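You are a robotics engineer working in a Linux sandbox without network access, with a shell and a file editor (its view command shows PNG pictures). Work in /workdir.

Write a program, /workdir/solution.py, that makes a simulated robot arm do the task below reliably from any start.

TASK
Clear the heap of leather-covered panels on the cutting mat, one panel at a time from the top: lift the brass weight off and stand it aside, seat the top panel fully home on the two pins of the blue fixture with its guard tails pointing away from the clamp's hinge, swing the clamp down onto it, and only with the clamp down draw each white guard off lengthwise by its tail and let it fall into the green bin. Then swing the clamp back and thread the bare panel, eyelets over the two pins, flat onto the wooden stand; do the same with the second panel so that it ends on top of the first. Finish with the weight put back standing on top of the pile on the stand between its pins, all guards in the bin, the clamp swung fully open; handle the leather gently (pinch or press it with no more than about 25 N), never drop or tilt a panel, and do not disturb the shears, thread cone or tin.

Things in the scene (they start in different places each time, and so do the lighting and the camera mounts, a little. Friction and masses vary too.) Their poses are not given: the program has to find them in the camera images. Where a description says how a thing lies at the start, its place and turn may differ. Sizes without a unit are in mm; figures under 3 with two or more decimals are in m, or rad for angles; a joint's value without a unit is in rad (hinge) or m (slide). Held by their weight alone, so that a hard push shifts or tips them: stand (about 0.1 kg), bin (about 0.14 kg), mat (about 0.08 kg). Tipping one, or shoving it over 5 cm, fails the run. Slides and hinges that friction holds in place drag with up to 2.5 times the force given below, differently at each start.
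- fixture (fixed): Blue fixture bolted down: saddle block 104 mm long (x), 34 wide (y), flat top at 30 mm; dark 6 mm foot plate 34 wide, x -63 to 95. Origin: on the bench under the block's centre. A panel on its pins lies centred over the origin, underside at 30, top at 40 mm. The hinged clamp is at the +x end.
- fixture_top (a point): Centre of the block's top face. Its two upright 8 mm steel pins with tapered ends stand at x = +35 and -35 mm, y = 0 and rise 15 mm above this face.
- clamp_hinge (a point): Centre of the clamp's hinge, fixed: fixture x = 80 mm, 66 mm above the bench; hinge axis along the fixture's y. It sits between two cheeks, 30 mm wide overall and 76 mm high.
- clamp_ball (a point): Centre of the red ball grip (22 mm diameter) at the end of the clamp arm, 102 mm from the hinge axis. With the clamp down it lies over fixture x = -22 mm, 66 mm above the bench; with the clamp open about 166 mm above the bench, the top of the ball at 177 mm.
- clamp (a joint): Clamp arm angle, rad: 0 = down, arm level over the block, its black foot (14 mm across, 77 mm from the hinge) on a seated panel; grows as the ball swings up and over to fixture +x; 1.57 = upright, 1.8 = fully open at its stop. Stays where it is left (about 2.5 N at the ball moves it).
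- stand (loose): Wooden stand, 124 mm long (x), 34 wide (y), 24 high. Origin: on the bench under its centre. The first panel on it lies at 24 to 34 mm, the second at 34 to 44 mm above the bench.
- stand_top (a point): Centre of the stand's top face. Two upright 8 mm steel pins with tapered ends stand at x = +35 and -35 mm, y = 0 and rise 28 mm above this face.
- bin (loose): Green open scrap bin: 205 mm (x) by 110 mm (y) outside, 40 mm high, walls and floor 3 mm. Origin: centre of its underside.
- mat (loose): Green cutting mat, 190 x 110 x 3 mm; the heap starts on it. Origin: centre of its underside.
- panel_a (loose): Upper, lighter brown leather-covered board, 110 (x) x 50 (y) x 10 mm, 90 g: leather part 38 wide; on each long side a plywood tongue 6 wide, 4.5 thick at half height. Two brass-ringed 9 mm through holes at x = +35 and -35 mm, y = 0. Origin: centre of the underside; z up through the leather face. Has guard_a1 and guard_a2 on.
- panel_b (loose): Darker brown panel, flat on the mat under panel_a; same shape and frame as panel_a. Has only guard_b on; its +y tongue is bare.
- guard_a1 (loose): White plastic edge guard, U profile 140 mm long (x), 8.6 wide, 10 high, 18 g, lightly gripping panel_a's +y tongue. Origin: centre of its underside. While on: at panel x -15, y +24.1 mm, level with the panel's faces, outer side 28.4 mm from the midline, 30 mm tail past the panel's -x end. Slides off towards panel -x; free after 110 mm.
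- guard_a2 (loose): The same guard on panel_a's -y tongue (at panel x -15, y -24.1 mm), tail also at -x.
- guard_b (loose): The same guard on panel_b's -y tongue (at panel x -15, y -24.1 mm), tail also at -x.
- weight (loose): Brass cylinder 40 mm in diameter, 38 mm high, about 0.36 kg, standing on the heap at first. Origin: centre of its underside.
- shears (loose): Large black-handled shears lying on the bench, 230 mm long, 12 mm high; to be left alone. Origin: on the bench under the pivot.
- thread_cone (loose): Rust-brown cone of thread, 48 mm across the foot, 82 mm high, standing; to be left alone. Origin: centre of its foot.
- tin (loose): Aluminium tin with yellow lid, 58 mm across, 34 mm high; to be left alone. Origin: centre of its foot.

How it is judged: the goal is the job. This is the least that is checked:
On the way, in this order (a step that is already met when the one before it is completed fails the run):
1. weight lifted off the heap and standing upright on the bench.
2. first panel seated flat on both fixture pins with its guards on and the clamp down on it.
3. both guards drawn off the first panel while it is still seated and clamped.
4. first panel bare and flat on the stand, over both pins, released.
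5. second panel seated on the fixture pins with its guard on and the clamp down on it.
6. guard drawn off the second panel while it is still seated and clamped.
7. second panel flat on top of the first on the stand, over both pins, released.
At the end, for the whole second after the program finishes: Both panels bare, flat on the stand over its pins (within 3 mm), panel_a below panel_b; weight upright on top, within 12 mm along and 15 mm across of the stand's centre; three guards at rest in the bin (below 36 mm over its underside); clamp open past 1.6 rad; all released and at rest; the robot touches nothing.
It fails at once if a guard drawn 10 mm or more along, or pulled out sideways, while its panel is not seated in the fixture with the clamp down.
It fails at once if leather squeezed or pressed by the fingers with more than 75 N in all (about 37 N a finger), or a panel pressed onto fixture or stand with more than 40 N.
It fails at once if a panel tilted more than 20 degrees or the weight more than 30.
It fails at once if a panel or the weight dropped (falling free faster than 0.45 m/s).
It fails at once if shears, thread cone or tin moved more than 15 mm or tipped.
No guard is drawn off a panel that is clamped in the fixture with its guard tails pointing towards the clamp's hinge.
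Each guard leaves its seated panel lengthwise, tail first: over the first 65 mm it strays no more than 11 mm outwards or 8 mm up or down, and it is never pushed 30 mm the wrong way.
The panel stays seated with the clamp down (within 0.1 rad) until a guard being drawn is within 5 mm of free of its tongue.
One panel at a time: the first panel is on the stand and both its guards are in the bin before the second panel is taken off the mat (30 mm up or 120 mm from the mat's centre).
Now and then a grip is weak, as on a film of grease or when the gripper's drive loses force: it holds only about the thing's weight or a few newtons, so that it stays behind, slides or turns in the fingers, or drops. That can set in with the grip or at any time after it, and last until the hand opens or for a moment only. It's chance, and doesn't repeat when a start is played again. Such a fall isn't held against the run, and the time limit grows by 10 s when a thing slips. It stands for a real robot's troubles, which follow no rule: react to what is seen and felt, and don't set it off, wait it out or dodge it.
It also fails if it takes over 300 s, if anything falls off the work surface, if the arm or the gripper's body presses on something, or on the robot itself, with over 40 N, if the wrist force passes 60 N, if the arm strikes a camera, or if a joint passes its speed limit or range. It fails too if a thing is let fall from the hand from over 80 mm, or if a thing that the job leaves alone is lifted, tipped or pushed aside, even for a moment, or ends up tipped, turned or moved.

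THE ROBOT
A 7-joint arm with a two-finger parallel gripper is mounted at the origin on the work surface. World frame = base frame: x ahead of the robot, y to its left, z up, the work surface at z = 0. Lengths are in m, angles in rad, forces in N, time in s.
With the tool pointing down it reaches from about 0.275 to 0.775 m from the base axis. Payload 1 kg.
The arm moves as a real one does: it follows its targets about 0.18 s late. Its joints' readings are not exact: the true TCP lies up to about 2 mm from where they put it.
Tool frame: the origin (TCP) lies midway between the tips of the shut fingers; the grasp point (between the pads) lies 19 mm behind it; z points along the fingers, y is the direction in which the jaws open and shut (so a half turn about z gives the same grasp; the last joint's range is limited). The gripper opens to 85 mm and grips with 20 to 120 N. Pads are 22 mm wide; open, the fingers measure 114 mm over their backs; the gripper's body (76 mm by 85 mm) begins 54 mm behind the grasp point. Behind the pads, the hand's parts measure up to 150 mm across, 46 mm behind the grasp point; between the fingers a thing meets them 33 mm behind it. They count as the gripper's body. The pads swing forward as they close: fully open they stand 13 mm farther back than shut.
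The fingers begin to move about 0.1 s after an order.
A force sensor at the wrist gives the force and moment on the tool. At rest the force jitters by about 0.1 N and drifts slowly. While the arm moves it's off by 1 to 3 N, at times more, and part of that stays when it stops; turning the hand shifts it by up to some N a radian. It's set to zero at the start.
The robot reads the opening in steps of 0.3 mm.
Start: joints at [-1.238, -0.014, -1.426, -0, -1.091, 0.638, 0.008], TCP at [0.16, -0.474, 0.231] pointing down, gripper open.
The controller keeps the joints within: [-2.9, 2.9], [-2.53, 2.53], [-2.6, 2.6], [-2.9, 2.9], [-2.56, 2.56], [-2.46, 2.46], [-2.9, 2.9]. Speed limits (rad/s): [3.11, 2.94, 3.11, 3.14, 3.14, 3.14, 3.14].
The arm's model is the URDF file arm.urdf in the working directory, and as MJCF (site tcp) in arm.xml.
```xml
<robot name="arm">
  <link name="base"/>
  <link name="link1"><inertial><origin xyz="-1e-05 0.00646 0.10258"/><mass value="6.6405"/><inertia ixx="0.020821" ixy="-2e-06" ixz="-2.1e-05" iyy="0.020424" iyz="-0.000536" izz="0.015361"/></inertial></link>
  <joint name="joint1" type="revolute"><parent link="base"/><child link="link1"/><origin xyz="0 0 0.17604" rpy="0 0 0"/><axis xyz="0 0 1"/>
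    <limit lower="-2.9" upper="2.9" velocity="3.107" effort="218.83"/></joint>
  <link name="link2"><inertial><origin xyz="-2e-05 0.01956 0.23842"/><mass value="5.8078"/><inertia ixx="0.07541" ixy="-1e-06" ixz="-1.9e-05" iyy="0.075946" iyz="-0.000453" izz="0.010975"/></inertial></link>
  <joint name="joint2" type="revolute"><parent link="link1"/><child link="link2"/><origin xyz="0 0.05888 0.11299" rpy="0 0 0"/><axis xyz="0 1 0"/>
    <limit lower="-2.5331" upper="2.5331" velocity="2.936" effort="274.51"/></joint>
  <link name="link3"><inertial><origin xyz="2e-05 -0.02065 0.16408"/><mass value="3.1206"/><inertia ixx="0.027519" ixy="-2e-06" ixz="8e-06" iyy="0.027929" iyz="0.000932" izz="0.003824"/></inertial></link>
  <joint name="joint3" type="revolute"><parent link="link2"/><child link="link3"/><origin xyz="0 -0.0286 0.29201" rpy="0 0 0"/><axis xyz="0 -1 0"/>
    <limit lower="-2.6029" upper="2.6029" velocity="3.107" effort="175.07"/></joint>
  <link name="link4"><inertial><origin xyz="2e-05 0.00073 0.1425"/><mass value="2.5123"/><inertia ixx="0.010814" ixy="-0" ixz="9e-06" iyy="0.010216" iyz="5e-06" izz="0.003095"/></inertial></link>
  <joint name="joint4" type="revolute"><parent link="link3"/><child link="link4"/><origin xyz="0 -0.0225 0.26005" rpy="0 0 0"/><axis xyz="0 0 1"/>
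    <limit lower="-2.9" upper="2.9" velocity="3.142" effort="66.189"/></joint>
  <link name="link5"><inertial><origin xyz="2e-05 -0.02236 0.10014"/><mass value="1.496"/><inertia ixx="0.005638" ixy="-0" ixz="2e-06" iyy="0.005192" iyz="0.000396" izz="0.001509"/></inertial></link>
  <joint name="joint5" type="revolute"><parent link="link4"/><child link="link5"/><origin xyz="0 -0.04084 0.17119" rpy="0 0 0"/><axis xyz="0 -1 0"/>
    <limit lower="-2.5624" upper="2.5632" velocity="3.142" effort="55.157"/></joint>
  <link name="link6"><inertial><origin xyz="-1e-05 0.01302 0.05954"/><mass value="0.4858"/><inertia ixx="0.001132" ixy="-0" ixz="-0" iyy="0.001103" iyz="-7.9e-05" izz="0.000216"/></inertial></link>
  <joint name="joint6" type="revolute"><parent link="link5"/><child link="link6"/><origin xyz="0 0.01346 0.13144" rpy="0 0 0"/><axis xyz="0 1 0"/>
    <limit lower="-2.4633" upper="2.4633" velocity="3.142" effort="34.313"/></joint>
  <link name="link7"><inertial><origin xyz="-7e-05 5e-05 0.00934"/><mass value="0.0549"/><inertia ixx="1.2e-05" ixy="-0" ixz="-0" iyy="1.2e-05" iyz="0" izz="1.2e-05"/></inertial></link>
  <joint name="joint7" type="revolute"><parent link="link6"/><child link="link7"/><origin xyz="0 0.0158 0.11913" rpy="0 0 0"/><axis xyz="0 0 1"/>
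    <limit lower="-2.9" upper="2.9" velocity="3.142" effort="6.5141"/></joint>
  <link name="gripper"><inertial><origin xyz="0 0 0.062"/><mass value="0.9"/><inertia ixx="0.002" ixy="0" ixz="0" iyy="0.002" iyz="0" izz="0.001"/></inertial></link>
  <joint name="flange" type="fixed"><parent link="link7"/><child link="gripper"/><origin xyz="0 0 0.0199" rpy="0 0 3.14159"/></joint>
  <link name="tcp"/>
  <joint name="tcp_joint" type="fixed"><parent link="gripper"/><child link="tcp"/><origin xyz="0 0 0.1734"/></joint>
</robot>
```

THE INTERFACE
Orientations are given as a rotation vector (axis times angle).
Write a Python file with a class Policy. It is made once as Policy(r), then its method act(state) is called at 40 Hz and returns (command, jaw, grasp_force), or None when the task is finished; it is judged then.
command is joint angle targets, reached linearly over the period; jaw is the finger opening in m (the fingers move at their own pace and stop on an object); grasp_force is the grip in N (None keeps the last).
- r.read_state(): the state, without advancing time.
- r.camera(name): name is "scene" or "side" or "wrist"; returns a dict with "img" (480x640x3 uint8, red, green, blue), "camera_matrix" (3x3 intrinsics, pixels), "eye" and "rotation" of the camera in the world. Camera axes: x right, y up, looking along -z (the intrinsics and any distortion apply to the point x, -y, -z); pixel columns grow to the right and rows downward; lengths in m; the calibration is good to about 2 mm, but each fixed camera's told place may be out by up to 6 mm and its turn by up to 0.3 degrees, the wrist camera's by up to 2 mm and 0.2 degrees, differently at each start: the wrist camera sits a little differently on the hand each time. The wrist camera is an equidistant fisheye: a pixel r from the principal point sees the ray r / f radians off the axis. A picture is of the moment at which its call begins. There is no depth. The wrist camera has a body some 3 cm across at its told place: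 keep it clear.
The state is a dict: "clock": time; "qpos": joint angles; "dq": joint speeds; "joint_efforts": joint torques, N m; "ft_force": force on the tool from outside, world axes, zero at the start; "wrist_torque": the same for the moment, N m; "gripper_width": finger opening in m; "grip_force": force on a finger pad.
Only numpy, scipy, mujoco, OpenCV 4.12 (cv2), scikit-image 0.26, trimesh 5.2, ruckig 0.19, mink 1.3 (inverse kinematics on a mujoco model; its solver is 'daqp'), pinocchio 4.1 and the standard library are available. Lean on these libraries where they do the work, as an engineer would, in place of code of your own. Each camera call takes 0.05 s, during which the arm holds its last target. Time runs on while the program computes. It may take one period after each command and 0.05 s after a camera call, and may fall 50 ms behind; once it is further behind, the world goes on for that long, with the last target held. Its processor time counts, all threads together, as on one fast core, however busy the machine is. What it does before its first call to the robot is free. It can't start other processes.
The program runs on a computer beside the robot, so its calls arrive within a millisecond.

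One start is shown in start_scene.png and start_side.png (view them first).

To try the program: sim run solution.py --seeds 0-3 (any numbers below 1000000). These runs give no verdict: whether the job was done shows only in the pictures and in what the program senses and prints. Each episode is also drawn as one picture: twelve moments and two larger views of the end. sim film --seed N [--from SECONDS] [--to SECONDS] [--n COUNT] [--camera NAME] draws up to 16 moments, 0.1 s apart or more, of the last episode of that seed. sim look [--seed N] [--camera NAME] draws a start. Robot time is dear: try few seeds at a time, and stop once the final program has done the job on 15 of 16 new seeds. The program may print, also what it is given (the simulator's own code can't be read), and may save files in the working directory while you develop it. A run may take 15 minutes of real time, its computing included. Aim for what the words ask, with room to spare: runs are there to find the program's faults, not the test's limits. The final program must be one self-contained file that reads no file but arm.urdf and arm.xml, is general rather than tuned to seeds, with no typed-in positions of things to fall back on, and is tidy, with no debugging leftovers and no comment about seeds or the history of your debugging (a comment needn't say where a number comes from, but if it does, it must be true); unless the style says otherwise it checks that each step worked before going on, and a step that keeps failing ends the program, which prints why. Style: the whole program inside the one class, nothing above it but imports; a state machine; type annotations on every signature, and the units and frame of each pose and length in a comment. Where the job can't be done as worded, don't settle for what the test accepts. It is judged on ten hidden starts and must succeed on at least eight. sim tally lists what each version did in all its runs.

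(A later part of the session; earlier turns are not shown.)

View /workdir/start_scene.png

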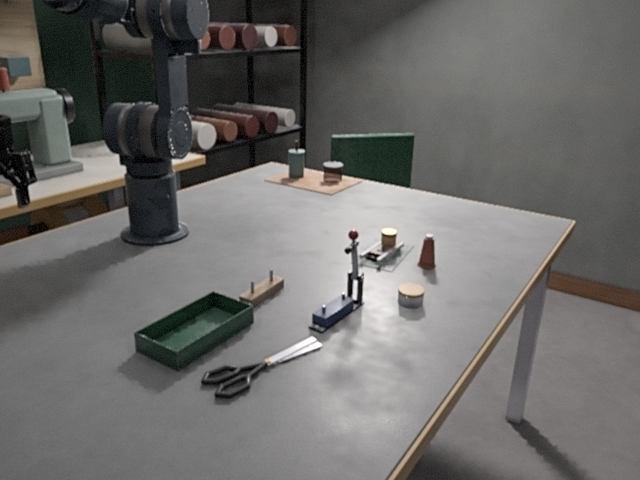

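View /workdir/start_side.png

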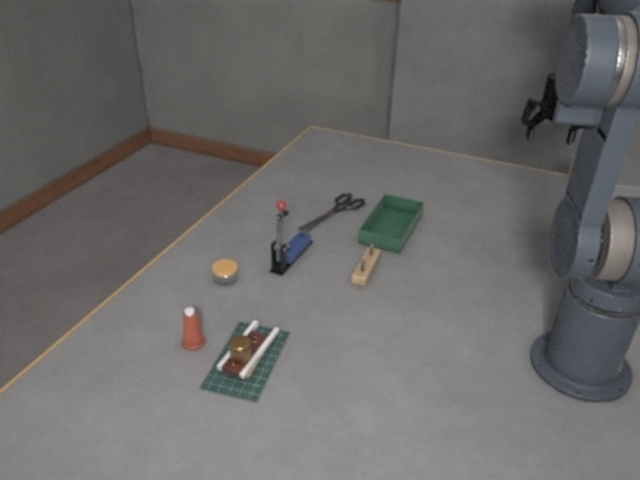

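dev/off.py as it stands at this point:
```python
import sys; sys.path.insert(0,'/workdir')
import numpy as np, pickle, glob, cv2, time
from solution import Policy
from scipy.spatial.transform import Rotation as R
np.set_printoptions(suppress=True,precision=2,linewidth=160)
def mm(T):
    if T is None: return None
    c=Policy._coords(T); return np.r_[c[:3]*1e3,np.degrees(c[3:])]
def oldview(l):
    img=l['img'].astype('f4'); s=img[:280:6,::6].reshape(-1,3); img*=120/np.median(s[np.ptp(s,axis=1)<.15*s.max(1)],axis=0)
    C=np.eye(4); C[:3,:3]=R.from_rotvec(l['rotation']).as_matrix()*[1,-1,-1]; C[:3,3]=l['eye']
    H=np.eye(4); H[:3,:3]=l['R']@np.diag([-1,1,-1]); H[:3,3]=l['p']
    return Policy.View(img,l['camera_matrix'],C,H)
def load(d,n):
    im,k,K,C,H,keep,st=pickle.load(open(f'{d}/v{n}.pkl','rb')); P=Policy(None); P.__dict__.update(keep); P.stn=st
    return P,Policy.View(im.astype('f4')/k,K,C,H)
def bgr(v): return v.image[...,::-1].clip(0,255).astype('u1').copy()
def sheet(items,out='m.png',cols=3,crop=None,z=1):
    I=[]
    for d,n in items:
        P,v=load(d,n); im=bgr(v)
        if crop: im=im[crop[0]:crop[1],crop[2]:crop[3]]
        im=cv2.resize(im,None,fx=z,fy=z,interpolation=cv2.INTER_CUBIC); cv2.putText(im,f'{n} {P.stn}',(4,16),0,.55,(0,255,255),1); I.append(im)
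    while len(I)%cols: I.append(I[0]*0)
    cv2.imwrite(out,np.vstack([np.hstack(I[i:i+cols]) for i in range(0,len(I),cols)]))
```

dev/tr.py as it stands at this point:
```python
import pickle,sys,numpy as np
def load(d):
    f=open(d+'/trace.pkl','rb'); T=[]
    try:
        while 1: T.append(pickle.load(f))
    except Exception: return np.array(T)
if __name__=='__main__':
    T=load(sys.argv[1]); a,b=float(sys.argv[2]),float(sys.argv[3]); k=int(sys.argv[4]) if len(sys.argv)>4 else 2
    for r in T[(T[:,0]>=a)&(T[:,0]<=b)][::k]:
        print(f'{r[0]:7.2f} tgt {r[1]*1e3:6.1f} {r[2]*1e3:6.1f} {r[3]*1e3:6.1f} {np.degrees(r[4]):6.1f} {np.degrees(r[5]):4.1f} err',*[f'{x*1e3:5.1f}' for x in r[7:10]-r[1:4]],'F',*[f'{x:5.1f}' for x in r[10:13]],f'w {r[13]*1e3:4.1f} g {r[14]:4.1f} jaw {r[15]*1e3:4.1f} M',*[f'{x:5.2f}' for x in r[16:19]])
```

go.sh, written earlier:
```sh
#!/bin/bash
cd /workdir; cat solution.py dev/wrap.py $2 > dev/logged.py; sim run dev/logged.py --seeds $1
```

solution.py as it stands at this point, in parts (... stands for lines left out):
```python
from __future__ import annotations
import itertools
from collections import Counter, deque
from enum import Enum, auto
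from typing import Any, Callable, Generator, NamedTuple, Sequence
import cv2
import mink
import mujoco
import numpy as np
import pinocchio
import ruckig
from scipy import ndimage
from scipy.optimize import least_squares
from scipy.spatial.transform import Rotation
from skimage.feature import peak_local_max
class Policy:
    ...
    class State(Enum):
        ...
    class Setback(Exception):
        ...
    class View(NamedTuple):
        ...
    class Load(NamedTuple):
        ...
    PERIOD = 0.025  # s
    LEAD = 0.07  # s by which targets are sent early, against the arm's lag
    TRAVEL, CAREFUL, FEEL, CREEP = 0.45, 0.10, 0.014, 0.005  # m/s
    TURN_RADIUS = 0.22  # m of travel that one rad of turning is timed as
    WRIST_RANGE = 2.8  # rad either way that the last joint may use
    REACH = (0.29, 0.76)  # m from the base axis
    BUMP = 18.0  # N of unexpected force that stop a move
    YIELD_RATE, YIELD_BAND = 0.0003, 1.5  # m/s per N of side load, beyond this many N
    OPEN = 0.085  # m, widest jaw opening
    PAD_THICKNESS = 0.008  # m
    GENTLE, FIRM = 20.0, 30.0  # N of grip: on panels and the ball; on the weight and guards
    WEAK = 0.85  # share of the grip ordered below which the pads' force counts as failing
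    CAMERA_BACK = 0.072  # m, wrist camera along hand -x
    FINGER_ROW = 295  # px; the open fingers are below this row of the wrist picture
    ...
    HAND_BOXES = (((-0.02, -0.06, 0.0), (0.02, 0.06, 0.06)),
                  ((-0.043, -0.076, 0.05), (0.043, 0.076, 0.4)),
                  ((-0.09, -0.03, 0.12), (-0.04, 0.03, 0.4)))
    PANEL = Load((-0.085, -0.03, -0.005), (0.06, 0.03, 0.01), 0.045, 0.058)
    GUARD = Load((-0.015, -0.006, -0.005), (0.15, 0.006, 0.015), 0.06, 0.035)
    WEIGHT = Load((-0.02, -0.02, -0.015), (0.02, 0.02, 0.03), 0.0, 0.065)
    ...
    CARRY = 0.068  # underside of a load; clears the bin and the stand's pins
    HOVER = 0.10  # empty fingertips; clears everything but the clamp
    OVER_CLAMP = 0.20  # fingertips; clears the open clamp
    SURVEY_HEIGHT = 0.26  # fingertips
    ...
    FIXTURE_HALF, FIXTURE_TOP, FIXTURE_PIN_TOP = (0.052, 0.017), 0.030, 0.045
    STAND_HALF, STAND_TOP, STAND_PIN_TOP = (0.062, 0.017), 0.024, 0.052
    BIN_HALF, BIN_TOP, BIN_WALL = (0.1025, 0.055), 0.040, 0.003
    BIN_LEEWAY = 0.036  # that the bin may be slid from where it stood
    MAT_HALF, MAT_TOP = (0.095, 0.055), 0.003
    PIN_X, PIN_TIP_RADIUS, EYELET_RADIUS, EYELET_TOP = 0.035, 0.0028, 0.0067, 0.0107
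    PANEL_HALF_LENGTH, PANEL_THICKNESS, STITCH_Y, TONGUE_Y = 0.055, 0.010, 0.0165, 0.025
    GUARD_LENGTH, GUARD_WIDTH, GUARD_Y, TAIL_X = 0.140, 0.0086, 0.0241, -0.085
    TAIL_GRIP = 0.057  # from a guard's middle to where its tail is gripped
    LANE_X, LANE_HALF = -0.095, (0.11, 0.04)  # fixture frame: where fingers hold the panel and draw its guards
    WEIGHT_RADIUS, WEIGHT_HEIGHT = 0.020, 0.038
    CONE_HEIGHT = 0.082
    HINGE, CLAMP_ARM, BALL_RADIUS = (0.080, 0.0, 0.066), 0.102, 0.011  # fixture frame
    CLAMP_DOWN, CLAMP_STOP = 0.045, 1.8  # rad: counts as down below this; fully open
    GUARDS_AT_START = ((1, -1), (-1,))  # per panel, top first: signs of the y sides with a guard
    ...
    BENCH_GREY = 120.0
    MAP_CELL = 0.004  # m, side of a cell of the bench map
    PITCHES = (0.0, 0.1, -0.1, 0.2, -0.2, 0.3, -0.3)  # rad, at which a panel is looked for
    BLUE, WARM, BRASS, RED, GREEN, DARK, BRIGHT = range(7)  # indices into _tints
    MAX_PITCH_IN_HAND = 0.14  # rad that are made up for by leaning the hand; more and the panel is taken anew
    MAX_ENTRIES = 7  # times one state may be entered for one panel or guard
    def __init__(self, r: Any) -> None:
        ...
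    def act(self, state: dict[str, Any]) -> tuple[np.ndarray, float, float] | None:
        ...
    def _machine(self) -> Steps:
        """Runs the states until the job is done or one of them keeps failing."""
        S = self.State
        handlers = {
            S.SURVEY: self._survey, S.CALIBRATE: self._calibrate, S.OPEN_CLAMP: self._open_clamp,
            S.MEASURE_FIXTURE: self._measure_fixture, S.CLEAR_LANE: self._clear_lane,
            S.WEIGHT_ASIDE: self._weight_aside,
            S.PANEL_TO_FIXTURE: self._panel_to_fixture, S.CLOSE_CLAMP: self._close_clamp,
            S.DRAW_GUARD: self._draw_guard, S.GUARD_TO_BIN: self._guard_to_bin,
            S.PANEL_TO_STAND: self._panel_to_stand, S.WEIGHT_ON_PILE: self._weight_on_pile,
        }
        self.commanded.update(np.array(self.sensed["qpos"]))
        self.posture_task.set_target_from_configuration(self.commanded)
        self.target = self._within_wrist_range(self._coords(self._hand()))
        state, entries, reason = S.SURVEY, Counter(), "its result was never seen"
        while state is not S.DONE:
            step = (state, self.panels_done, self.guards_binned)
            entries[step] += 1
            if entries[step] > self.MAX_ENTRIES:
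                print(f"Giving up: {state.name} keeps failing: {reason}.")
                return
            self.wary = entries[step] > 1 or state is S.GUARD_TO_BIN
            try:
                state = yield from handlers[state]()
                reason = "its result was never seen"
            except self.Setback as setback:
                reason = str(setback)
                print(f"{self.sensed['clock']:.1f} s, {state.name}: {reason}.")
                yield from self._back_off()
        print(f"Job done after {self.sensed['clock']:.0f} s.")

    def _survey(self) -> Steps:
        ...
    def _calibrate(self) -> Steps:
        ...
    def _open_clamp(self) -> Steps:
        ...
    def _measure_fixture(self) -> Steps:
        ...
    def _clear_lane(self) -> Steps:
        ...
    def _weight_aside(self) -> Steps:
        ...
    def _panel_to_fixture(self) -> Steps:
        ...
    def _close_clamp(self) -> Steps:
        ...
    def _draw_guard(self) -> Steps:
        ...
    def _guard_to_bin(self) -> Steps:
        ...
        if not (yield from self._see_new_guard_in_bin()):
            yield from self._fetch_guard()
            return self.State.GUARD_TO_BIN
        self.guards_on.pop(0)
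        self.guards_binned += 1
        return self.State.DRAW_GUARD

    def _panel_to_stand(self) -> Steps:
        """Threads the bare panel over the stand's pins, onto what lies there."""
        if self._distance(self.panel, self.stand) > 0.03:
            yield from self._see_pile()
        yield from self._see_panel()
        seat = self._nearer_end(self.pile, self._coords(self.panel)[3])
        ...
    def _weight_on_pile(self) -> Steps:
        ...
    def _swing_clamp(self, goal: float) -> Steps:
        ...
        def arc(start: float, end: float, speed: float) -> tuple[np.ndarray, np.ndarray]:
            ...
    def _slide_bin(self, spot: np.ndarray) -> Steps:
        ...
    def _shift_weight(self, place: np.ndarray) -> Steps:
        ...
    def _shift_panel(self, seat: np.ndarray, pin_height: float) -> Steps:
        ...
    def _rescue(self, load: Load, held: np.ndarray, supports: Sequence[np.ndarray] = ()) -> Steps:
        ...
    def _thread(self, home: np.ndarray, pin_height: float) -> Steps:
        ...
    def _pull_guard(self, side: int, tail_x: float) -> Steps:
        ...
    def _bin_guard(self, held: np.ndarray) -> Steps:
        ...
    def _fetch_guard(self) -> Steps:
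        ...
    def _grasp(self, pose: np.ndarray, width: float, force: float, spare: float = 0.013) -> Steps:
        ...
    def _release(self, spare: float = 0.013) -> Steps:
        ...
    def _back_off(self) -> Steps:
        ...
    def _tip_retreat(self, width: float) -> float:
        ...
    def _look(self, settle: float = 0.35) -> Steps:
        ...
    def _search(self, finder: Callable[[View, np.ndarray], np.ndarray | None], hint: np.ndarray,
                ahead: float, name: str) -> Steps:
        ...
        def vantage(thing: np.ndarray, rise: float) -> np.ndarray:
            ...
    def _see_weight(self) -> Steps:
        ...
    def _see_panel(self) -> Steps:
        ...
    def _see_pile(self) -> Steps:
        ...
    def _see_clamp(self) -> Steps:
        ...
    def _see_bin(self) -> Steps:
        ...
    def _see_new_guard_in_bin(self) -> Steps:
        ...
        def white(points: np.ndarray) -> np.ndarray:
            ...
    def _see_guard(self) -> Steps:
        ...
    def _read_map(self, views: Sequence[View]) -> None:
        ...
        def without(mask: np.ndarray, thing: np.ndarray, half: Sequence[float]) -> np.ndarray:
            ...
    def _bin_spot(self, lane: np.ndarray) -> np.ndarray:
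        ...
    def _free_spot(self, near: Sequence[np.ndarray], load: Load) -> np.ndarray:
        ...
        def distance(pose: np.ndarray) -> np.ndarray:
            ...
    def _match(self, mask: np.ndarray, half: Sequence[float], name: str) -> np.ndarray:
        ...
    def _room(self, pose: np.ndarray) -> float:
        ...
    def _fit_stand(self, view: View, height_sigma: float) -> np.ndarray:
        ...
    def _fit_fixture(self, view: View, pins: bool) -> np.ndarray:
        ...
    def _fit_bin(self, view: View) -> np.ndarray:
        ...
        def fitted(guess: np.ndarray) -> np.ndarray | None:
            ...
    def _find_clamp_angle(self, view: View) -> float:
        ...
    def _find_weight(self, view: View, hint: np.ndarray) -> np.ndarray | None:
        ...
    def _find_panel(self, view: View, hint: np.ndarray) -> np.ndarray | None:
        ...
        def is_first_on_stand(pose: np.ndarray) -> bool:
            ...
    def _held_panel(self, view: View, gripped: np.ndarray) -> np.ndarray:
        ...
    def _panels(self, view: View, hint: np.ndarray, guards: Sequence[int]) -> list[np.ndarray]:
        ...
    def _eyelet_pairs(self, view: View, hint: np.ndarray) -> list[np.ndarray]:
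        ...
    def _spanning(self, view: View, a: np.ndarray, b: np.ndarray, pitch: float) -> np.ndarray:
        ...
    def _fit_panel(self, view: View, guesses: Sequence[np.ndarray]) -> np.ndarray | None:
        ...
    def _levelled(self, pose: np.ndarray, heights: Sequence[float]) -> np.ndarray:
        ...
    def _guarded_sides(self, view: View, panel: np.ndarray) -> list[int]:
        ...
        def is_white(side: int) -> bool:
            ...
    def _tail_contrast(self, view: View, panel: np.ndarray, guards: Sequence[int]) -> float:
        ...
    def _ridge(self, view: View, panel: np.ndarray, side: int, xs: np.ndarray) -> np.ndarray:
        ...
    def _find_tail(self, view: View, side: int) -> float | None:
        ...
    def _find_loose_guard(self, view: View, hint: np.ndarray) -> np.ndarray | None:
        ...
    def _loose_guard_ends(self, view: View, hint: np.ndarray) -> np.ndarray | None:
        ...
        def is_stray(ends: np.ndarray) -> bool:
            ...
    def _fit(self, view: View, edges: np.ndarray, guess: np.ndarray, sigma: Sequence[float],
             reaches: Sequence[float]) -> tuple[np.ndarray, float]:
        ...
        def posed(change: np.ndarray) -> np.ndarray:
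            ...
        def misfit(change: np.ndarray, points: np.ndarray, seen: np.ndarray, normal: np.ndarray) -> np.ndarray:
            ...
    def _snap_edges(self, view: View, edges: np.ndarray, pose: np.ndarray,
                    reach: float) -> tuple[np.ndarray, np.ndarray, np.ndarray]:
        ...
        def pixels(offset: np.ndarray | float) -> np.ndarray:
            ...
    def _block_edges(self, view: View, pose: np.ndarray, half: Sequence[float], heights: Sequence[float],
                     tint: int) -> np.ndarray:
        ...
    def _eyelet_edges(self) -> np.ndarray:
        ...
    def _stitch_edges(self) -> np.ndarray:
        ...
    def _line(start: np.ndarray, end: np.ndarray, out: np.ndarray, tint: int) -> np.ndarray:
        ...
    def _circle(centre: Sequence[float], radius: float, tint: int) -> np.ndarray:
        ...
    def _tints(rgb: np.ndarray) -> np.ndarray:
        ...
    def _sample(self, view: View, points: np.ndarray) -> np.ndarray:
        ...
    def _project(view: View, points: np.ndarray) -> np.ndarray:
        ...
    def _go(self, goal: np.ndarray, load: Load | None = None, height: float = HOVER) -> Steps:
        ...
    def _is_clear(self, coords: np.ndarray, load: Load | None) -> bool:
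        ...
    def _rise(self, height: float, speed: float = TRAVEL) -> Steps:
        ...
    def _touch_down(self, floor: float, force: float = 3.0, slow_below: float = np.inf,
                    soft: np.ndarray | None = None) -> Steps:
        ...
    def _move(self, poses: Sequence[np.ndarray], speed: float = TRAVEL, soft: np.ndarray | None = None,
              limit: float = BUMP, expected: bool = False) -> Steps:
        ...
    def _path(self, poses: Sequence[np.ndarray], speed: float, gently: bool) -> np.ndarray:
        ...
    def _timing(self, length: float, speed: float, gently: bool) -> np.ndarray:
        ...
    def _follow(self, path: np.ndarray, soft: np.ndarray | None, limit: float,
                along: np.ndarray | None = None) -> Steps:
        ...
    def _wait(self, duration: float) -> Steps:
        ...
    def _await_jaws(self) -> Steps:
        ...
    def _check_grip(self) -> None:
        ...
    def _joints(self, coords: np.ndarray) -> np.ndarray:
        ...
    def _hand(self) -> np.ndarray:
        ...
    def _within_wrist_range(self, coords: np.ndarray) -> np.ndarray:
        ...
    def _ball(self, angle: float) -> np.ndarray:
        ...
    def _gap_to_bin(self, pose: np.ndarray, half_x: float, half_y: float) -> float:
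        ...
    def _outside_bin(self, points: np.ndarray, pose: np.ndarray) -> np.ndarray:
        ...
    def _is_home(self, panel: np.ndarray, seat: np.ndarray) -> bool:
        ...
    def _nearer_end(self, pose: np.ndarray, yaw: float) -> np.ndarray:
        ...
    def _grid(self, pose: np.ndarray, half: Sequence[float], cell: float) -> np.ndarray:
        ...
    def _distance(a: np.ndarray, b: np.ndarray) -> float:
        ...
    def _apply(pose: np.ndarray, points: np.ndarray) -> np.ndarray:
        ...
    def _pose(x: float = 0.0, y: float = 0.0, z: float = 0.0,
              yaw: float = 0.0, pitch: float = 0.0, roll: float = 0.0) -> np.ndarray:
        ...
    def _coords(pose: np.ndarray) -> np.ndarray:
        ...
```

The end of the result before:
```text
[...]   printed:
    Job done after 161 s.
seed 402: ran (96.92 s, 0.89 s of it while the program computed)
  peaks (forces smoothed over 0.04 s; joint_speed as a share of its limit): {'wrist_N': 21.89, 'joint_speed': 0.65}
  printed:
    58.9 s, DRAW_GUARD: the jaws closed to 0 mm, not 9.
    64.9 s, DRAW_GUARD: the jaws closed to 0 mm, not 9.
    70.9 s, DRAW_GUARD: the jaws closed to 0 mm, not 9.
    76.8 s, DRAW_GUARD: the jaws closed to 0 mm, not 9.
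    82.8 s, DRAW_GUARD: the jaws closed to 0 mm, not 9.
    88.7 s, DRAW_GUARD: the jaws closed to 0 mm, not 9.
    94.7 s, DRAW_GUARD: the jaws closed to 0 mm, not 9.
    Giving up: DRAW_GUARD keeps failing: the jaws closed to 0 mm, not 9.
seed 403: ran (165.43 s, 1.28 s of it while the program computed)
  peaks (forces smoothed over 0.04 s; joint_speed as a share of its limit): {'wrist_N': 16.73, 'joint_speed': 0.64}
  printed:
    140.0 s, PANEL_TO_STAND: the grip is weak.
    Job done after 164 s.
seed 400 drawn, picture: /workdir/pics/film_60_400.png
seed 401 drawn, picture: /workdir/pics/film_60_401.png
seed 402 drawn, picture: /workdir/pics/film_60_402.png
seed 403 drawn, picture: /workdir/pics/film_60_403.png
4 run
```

```bash
cd /workdir; sim film --seed 402 --from 56 --to 59 --n 6 --camera wrist; sim film --seed 400 --from 133 --to 165 --n 16 --camera wrist
```

```text
picture: /workdir/pics/part_2_402.png
picture: /workdir/pics/part_3_400.png
```

View /workdir/pics/part_2_402.png

View /workdir/pics/part_3_400.png

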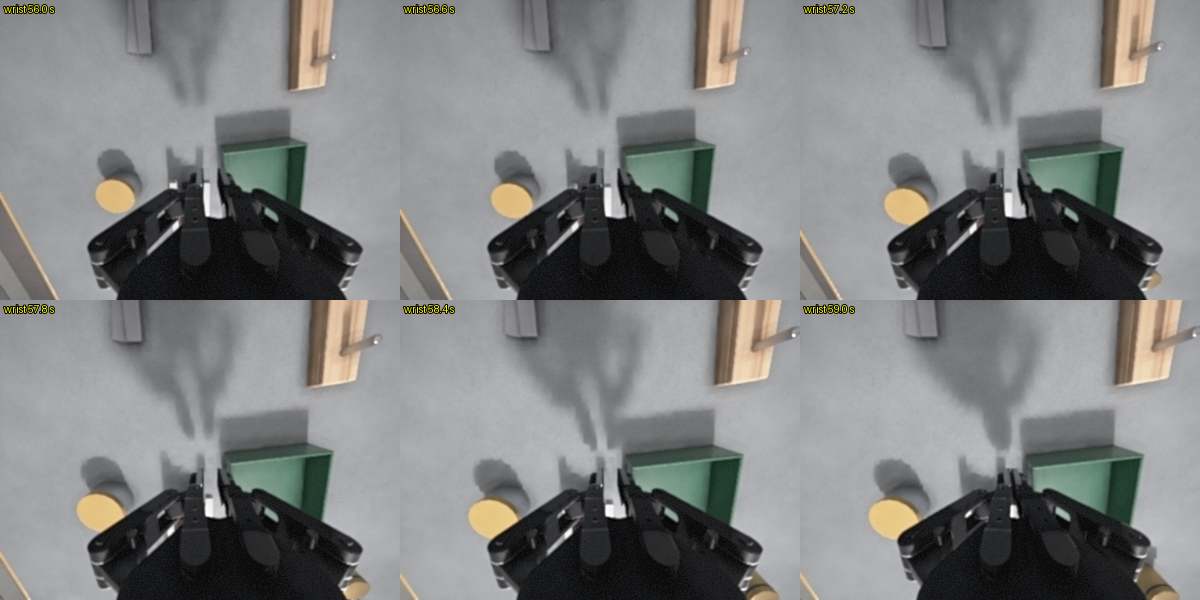

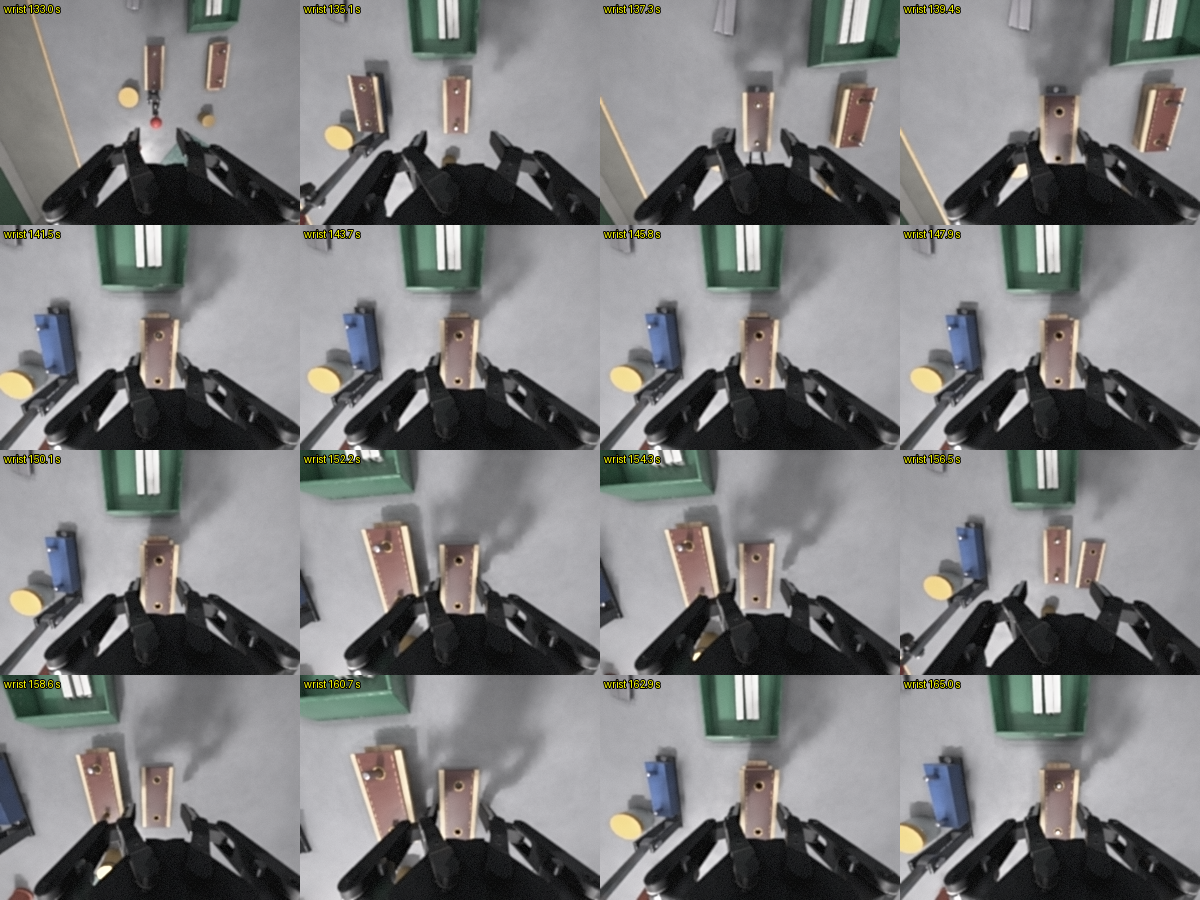

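```bash
cd /workdir; cat > dev/t17.py <<'E'
from off import *
import re
rows=[]
for d in sorted(glob.glob('data/r*'))[2:]:
    L=open(d+'/log.txt').read()
    for n,r in re.findall(r'v(\d+) _find_tail (\S+)',L):
        P,v=load(d,n); side=P.guards_on[0]
        g=P._grid(P.panel@P._pose(0,side*.0228,.0085),(.054,.001),.001); w=np.median(P._tints(P._sample(v,g))[P.WARM],axis=1)
        rows.append((d[-5:],n,r[:7],''.join('#' if x<.07 else '.' for x in w)))
for r in rows:
    if '.' in r[3] or abs(float(r[2].replace('None','0'))+.085)>.0025: print(*r)
print(len(rows))
print('pile')
for d in sorted(glob.glob('data/r*'))[2:]:
    L=open(d+'/log.txt').read(); N=len(glob.glob(d+'/v*.pkl'))
    for n in range(20,N):
        if f' v{n} ' in L: continue
        P,v=load(d,n)
        if P.stn!='_panel_to_stand' or P.panels_done!=1: continue
        e=P.pile@P._pose(z=-.01); lo=[p for p in P._panels(v,e,()) if P._distance(p,e)<.05]
        f=P._fit_panel(v,[e])
        print(d[-5:],n,mm(np.linalg.inv(e)@lo[0]) if lo else None, mm(np.linalg.inv(e)@f))
E
python dev/t17.py; grep -c "thread False" data/r*/log.txt | grep -v ":0"
```

```bash
cd /workdir; cat > dev/stop.py <<'E'
_B2=Policy
class Policy(_B2):
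    def act(s,st):
        if s.stn=='_back_off' and s.guards_binned==0 and st['clock']>55 and s.clamp_angle is not None and s.clamp_angle<.1 and s.held_width is None and st['gripper_width']<.002: return None
        if s.stn=='_weight_on_pile': return None
        return super().act(st)
E
dev/go.sh 400,402 dev/stop.py 2>&1 | cut -c1-160
```

```text
_3678 22 -0.1469 ################################################............................................................#
_3682 18 None ...........................................................................................................##
_3684 19 None ...........................................................................................................##
_3688 21 None .....................................................................########################################
20893 19 None ............................................................................................................#
20893 31 None ............................................................................................................#
69
pile
_9928 46 [ 0.38 -0.07 -0.   -0.05  0.15 -0.  ] [ 0.38 -0.07 -0.26 -0.05  0.11  0.  ]
data/r222131341_15615/log.txt:6
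data/r222131341_15620/log.txt:2
data/r227172183_32730/log.txt:1
Traceback (most recent call last):
  File "/workdir/dev/t17.py", line 22, in <module>
    print(d[-5:],n,mm(np.linalg.inv(e)@lo[0]) if lo else None, mm(np.linalg.inv(e)@f))
                                                                  ~~~~~~~~~~~~~~~~^~
ValueError: matmul: Input operand 1 does not have enough dimensions (has 0, gufunc core with signature (n?,k),(k,m?)->(n?,m?) requires 1)
```

```text
seed 400: ran (146.34 s, 0.89 s of it while the program computed)
  peaks (forces smoothed over 0.04 s; joint_speed as a share of its limit): {'wrist_N': 22.19, 'joint_speed': 0.64}
  printed:
    data/r228249791_20968
seed 402: ran (60.79 s, 0.87 s of it while the program computed)
  peaks (forces smoothed over 0.04 s; joint_speed as a share of its limit): {'wrist_N': 22.06, 'joint_speed': 0.65}
  printed:
    data/r228249908_20969
    59.5 s, DRAW_GUARD: the jaws closed to 0 mm, not 9.
seed 400 drawn, picture: /workdir/pics/film_62_400.png
seed 402 drawn, picture: /workdir/pics/film_62_402.png
2 run
```

```bash
cd /workdir; sed -i 's/mm(np.linalg.inv(e)@f))/None if f is None else mm(np.linalg.inv(e)@f))/' dev/t17.py; python dev/t17.py; tail -32 data/r228249791_20968/log.txt; grep shift data/r228249791_20968/log.txt; python dev/tr.py data/r228249791_20968 140.5 145 4 | cut -c1-130
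```

```text
_3678 22 -0.1469 ################################################............................................................#
_3682 18 None ...........................................................................................................##
_3684 19 None ...........................................................................................................##
_3688 21 None .....................................................................########################################
20893 19 None ............................................................................................................#
20893 31 None ............................................................................................................#
20969 18 -0.1259 #############################################################################################################
73
pile
_9928 46 [ 0.38 -0.07 -0.   -0.05  0.15 -0.  ] [ 0.38 -0.07 -0.26 -0.05  0.11  0.  ]
_9928 48 None None
15618 41 [-0.07 -0.09  0.    0.03 -0.    0.  ] [-0.08 -0.09 -0.57  0.02 -0.45 -0.  ]
15622 42 [-0.04 -0.06  0.   -0.08  0.    0.  ] [-0.06 -0.06 -0.51 -0.07  0.2   0.  ]
26032 38 [-0.12 -0.06  0.    0.   -0.    0.  ] [-0.17 -0.07 -2.05  0.01 -0.18 -0.  ]
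26034 38 [-0.07 -0.04  0.   -0.02  0.    0.  ] [-0.08 -0.04 -1.19 -0.02  0.01  0.  ]
26037 39 [-0.11 -0.07  0.    0.01 -0.    0.  ] [-0.13 -0.06 -0.73  0.01 -0.22 -0.  ]
26042 38 [-0.22 -0.11  0.    0.01 -0.    0.  ] [-0.26 -0.11 -0.4   0.01 -0.15  0.  ]
_3682 39 [ 0.05 -0.07  0.   -0.03  0.    0.  ] [ 0.04 -0.07 -1.22 -0.03  0.45  0.  ]
_3682 41 [-0.05  0.01  0.    0.01 -0.    0.  ] [-0.05  0.01 -1.29  0.02  0.65  0.  ]
_3684 43 [-0.18 -0.12  0.   -0.01  0.36 -0.  ] [-0.16 -0.11  0.71 -0.01  0.57  0.  ]
_3688 48 [-0.12 -0.04  0.   -0.01  0.    0.  ] [-0.13 -0.04 -2.06 -0.01 -0.69  0.  ]
20893 55 [-0.03 -0.03  0.    0.01 -0.    0.  ] [-0.03 -0.04 -0.23  0.01  0.27 -0.  ]
20895 39 [-0.13 -0.09  0.    0.01 -0.    0.  ] [-0.12 -0.09 -0.05  0.   -0.14  0.  ]
20895 41 [-0.06 -0.    0.   -0.03  0.    0.  ] [-0.05 -0.01  0.03 -0.03 -0.02  0.  ]
20891 41 [-0.06 -0.01  0.   -0.    0.    0.  ] [-0.04 -0.    0.18  0.   -0.12  0.  ]
20901 39 [-0.1  -0.1   0.    0.02 -0.    0.  ] [-0.1  -0.1  -0.66  0.02  0.35 -0.  ]
32608 38 [-0.14 -0.02  0.    0.03 -0.    0.  ] [-0.13 -0.02 -0.2   0.03  0.1   0.  ]
32734 40 [-0.03 -0.1   0.   -0.03  0.    0.  ] [-0.03 -0.1   0.64 -0.04 -0.44  0.  ]
32730 41 [-0.09 -0.01  0.    0.02 -0.    0.  ] [-0.09 -0.01  0.05  0.02  0.12  0.  ]
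32726 38 [-0.1  -0.02  0.    0.02 -0.    0.  ] [-0.1  -0.01 -0.3   0.02  0.06 -0.  ]
32731 39 [-0.09 -0.06  0.   -0.01  0.    0.  ] [-0.1  -0.06 -0.63 -0.01  0.02  0.  ]
20968 39 [-0.1  -0.03  0.    0.01 -0.    0.  ] [-0.09 -0.02 -0.54  0.01 -0.28 -0.  ]
  97.9   v29 _find_panel [555.2 269.1   3.   57.5  -0.    0. ]
  99.9   grasp 52.3 21.6 [-1.6 -1.2  6.6]
 103.2   v30 _held_panel [ 1.8  1.7  2.5 -0.1  0.   0. ]
 105.6   thread True [ 0.1 -0.   0.2 -0.  -0.  -0. ] [-1.7  0.1  4.8]
 106.4 == _panel_to_fixture
 107.2   v31 _find_panel [639.7 -51.3  30.   86.3  -0.    0. ]
 107.2 == _close_clamp
 108.8   v32 _find_clamp_angle 1.799999999999999
 110.7   grasp 20.4 23.6 [-1.9 -1.4  4.2]
 114.9 == _close_clamp
 115.4   v33 _find_clamp_angle 0.019999999999999962
 115.4 == _draw_guard
 116.2   v34 _find_tail -0.08499999999999991
 116.2   v34 _find_clamp_angle 0.014999999999999972
 118.3   grasp 7.6 33.1 [-0.2 -0.2  1.8]
 123.1 == _guard_to_bin
 124.3   v35 _fit_bin [ 487.7 -244.3    0.    91.2   -0.     0. ]
 124.3 white 3.94
 124.3 == _draw_guard
 125.6 == _open_clamp
 126.4   v37 _find_clamp_angle 0.014999999999999972
 128.2   grasp 20.4 23.5 [-1.4  0.2  4.3]
 132.4 == _open_clamp
 132.9   v38 _find_clamp_angle 1.8
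 132.9 == _panel_to_stand
 136.4   v40 _find_panel [639.8 -51.3  30.   86.2  -0.    0. ]
 138.3   grasp 49.4 21.1 [-1.5 -0.3  6.5]
 140.6   v41 _held_panel [-0.4  0.1  4.2 -0.2  0.   0. ]
 143.3   thread True [-0.1 -0.  -0.6  0.   0.   0. ] [-2.2 -0.2  7.7]
 144.1 == _panel_to_stand
 145.0   v42 _find_panel [465.4 -45.4  34.   90.4  -0.    0. ]
 145.0 == _weight_on_pile
  14.5 shift [ 0.14 -0.65 -0.52] tip 1.34
 140.52 tgt  465.5  -45.6   57.8   90.3  0.0 err   0.5   0.2   1.8 F  -0.3  -0.1  -0.8 w 49.4 g 21.6 jaw  0.0 M -0.00  0.00  0.00
 140.67 tgt  465.5  -45.6   57.8   90.3  0.0 err   0.3  -0.0   0.9 F  -0.3   0.0  -0.9 w 49.4 g 21.6 jaw  0.0 M  0.00 -0.00  0.00
 140.77 tgt  465.5  -45.5   55.3   90.3  0.0 err   0.2  -0.2   2.9 F  -0.1  -0.4  -0.6 w 49.4 g 21.6 jaw  0.0 M  0.00  0.00  0.01
 140.87 tgt  465.6  -45.2   51.3   90.5  0.0 err   0.6  -0.5   5.1 F   0.1  -0.6  -0.6 w 49.4 g 21.6 jaw  0.0 M  0.00 -0.01  0.00
 140.97 tgt  465.6  -45.2   50.8   90.5  0.0 err  -0.0  -0.5   1.7 F  -0.1  -0.1  -1.2 w 49.4 g 21.6 jaw  0.0 M -0.00  0.00  0.01
 141.07 tgt  465.6  -45.2   50.8   90.5  0.0 err  -0.9  -0.4  -0.3 F  -0.5  -0.1  -1.4 w 49.4 g 21.6 jaw  0.0 M -0.00  0.01  0.00
 141.17 tgt  465.6  -45.2   50.1   90.5  0.0 err  -0.5  -0.5   0.3 F  -0.3  -0.2  -1.2 w 49.4 g 21.6 jaw  0.0 M  0.00 -0.00  0.01
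 141.27 tgt  465.6  -45.2   48.7   90.5  0.0 err   0.1  -0.5   1.7 F  -0.3  -0.3  -0.7 w 49.4 g 21.6 jaw  0.0 M -0.01 -0.00  0.00
 141.37 tgt  465.6  -45.2   47.3   90.5  0.0 err   0.5  -0.5   2.2 F  -0.3  -0.2  -0.8 w 49.4 g 21.6 jaw  0.0 M  0.00 -0.00  0.01
 141.47 tgt  465.6  -45.2   45.9   90.5  0.0 err   0.1  -0.5   1.9 F  -0.2  -0.4  -1.1 w 49.4 g 21.6 jaw  0.0 M -0.00  0.01  0.01
 141.57 tgt  465.6  -45.2   44.5   90.5  0.0 err  -0.1  -0.5   1.7 F  -0.2  -0.3  -0.9 w 49.4 g 21.6 jaw  0.0 M  0.00  0.00  0.01
 141.67 tgt  465.6  -45.2   43.1   90.5  0.0 err  -0.1  -0.5   1.7 F  -0.4  -0.4  -0.6 w 49.4 g 21.6 jaw  0.0 M -0.01  0.00  0.01
 141.77 tgt  465.6  -45.2   41.7   90.5  0.0 err  -0.0  -0.5   1.7 F  -0.0  -0.3  -0.8 w 49.4 g 21.6 jaw  0.0 M -0.00 -0.00  0.01
 141.87 tgt  465.6  -45.2   40.3   90.5  0.0 err  -0.0  -0.5   1.8 F  -0.3  -0.3  -1.1 w 49.4 g 21.6 jaw  0.0 M -0.00 -0.00  0.00
 141.97 tgt  465.6  -45.2   38.9   90.5  0.0 err  -0.0  -0.5   1.7 F  -0.1  -0.3  -1.2 w 49.4 g 21.6 jaw  0.0 M  0.00 -0.00  0.00
 142.07 tgt  465.6  -45.2   37.5   90.5  0.0 err  -0.0  -0.5   1.7 F  -0.2  -0.0  -1.0 w 49.4 g 21.6 jaw  0.0 M -0.01  0.00  0.01
 142.17 tgt  465.6  -45.2   36.1   90.5  0.0 err  -0.0  -0.5   1.7 F  -0.5  -0.3  -1.0 w 49.4 g 21.6 jaw  0.0 M  0.00  0.00  0.00
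 142.27 tgt  465.6  -45.2   34.7   90.5  0.0 err  -0.0  -0.5   1.7 F  -0.5  -0.1  -0.9 w 49.4 g 21.6 jaw  0.0 M  0.00 -0.00  0.00
 142.37 tgt  465.6  -45.2   33.3   90.5  0.0 err  -0.0  -0.3   1.7 F  -0.4  -0.3  -1.0 w 49.4 g 21.6 jaw  0.0 M -0.00 -0.00  0.01
 142.47 tgt  465.6  -45.2   31.9   90.5  0.0 err  -0.0  -0.2   1.7 F  -0.6  -0.2  -0.8 w 49.4 g 21.6 jaw  0.0 M -0.00 -0.00  0.00
 142.57 tgt  465.6  -45.2   31.5   90.5  0.0 err  -0.1  -0.1   0.9 F  -0.4  -0.3  -0.9 w 49.4 g 21.6 jaw  0.0 M -0.00 -0.00  0.00
 142.67 tgt  465.6  -45.2   31.0   90.5  0.0 err  -0.1  -0.1   0.6 F  -0.1   0.0  -1.2 w 49.4 g 21.6 jaw  0.0 M -0.00  0.00  0.00
 142.77 tgt  465.6  -45.2   30.5   90.5  0.0 err   0.0  -0.1   0.7 F   0.1  -0.1  -1.2 w 49.4 g 21.6 jaw  0.0 M -0.00  0.00  0.01
 142.87 tgt  465.6  -45.2   30.0   90.5  0.0 err   0.1  -0.1   0.7 F   0.0  -0.0  -0.9 w 49.4 g 21.6 jaw  0.0 M -0.00  0.00  0.01
 142.97 tgt  465.6  -45.2   29.5   90.5  0.0 err   0.0  -0.1   0.7 F  -0.5  -0.1  -0.8 w 49.4 g 21.6 jaw  0.0 M -0.01  0.01  0.00
 143.07 tgt  465.6  -45.2   29.0   90.5  0.0 err   0.0  -0.1   0.7 F  -0.2  -0.4  -0.9 w 49.4 g 21.6 jaw  0.0 M  0.00  0.00 -0.00
 143.17 tgt  465.6  -45.3   29.3   90.5  0.0 err   0.0   0.0   0.0 F  -1.4  -0.1   6.9 w 49.4 g 22.3 jaw  0.0 M  0.03  0.21  0.01
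 143.27 tgt  465.6  -45.3   29.3   90.5  0.0 err   0.0  -0.0  -0.0 F  -2.0  -0.1   7.7 w 49.4 g 22.3 jaw  0.0 M  0.04  0.29  0.00
 143.37 tgt  465.6  -45.3   29.3   90.5  0.0 err   0.0  -0.0  -0.0 F  -2.0  -0.0   7.6 w 49.4 g 22.3 jaw 62.3 M  0.04  0.29  0.00
 143.47 tgt  465.6  -45.3   29.3   90.5  0.0 err  -0.0   0.0  -0.1 F  -0.4   0.0  -0.8 w 51.7 g  0.0 jaw 62.3 M  0.00  0.01  0.01
 143.57 tgt  465.6  -45.3   29.3   90.5  0.0 err   0.0  -0.0  -0.1 F  -0.4  -0.2  -0.6 w 62.2 g  0.0 jaw 62.3 M -0.01  0.01  0.01
 143.67 tgt  465.6  -45.3   32.2   90.5  0.0 err   0.0  -0.0  -3.0 F  -0.6  -0.2  -0.3 w 62.5 g  0.0 jaw 62.3 M -0.00 -0.00  0.01
 143.77 tgt  465.6  -45.3   44.2   90.5  0.0 err  -0.1   0.0 -15.0 F   0.6  -0.3  -0.7 w 62.5 g  0.0 jaw 62.3 M -0.01 -0.06  0.01
 143.87 tgt  465.6  -45.3   60.4   90.5  0.0 err  -4.8   0.4 -25.7 F  -1.0   0.1  -1.4 w 62.5 g  0.0 jaw 62.3 M -0.00  0.04  0.01
 143.97 tgt  465.6  -45.3   71.8   90.5  0.0 err  -2.8   0.3 -20.2 F   0.0  -0.4  -0.6 w 62.5 g  0.0 jaw 62.3 M -0.00  0.00  0.00
 144.07 tgt  465.6  -45.3   74.3   90.5  0.0 err   1.7  -0.2  -6.1 F  -0.5  -0.3   0.6 w 62.5 g  0.0 jaw 62.3 M -0.01 -0.02  0.00
 144.17 tgt  465.6  -45.3   74.5   90.5  0.0 err   2.6  -0.2  -0.0 F   0.3   0.0   0.5 w 62.5 g  0.0 jaw 85.0 M -0.01 -0.01  0.01
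 144.27 tgt  465.6  -45.9   79.2   90.4  0.0 err   0.7   0.6  -4.7 F  -0.1  -0.0  -0.4 w 68.1 g  0.0 jaw 85.0 M -0.00 -0.02  0.01
 144.37 tgt  465.6  -47.3   89.9   90.3  0.0 err  -1.8   2.2 -13.4 F  -0.3  -0.1  -0.9 w 81.6 g  0.0 jaw 85.0 M -0.01  0.01  0.00
 144.47 tgt  465.5  -48.4   98.4   90.3  0.0 err  -1.5   2.9 -12.8 F  -0.5   0.9  -0.3 w 84.9 g  0.0 jaw 85.0 M  0.00  0.00  0.01
 144.57 tgt  465.5  -48.6  100.0   90.3  0.0 err   1.1   1.5  -3.6 F  -0.5   0.2   0.1 w 84.9 g  0.0 jaw 85.0 M -0.01 -0.01  0.00
 144.67 tgt  465.5  -48.6  100.0   90.3  0.0 err   1.9   0.5   0.7 F  -0.1  -0.3   0.4 w 84.9 g  0.0 jaw 85.0 M -0.01 -0.01  0.01
 144.77 tgt  465.5  -48.6  100.0   90.3  0.0 err   0.9   0.2   0.7 F  -0.4  -0.2  -0.6 w 84.9 g  0.0 jaw 85.0 M -0.01  0.00  0.01
 144.87 tgt  465.5  -48.6  100.0   90.3  0.0 err   0.6   0.0   0.7 F  -0.3  -0.3  -0.4 w 84.9 g  0.0 jaw 85.0 M -0.01  0.00  0.01
 144.97 tgt  465.5  -48.6  100.0   90.3  0.0 err   0.5  -0.1   0.6 F  -0.3  -0.3  -0.1 w 84.9 g  0.0 jaw 85.0 M -0.01  0.00  0.01
```

```bash
cd /workdir; cat > dev/t18.py <<'E'
from off import *
rng=np.random.default_rng(0)
for d in sorted(glob.glob('data/r*'))[3:]:
    L=open(d+'/log.txt').read(); N=len(glob.glob(d+'/v*.pkl'))
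    for n in range(20,N):
        if f' v{n} ' in L: continue
        P,v=load(d,n)
        if P.stn!='_panel_to_stand' or P.panels_done!=1: continue
        e=P.pile@P._pose(z=-.01); out=[]
        for k in range(12 if '20968' not in d else 60):
            v2=v._replace(image=(v.image+rng.normal(0,2,v.image.shape)).astype('f4')); h=e@P._pose(*rng.normal(0,.0004,2))
            lo=[p for p in P._panels(v2,h,()) if P._distance(p,h)<.05]
            m=mm(np.linalg.inv(e)@lo[0]) if lo else np.full(6,99.)
            if np.abs(m[[0,1,3]]).max()>.6: out.append(m)
        print(d[-5:],n,out)
d='data/r228249791_20968'; P,v=load(d,41); out=[]
g=P._pose(z=P._tip_retreat(.05))@P._pose(z=.001)
for k in range(40):
    v2=v._replace(image=(v.image+rng.normal(0,2,v.image.shape)).astype('f4')); out.append(mm(P._held_panel(v2,g)))
print(np.min(out,0),np.max(out,0))
sheet([(d,39),(d,41)],cols=2,crop=(100,420,200,440),z=3)
E
python dev/t18.py
```

View /workdir/m.png

```text
15618 41 []
15622 42 []
26032 38 []
26034 38 []
26037 39 []
26042 38 []
_3682 39 []
_3682 41 []
_3684 43 []
_3688 48 []
20893 55 []
20895 39 []
20895 41 []
20891 41 []
20901 39 []
32608 38 []
32734 40 []
32730 41 []
32726 38 []
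32731 39 []
20968 39 []
[-0.52  0.1   4.17 -0.23  0.    0.  ] [-0.4   0.12  4.17 -0.16  0.    0.  ]
```

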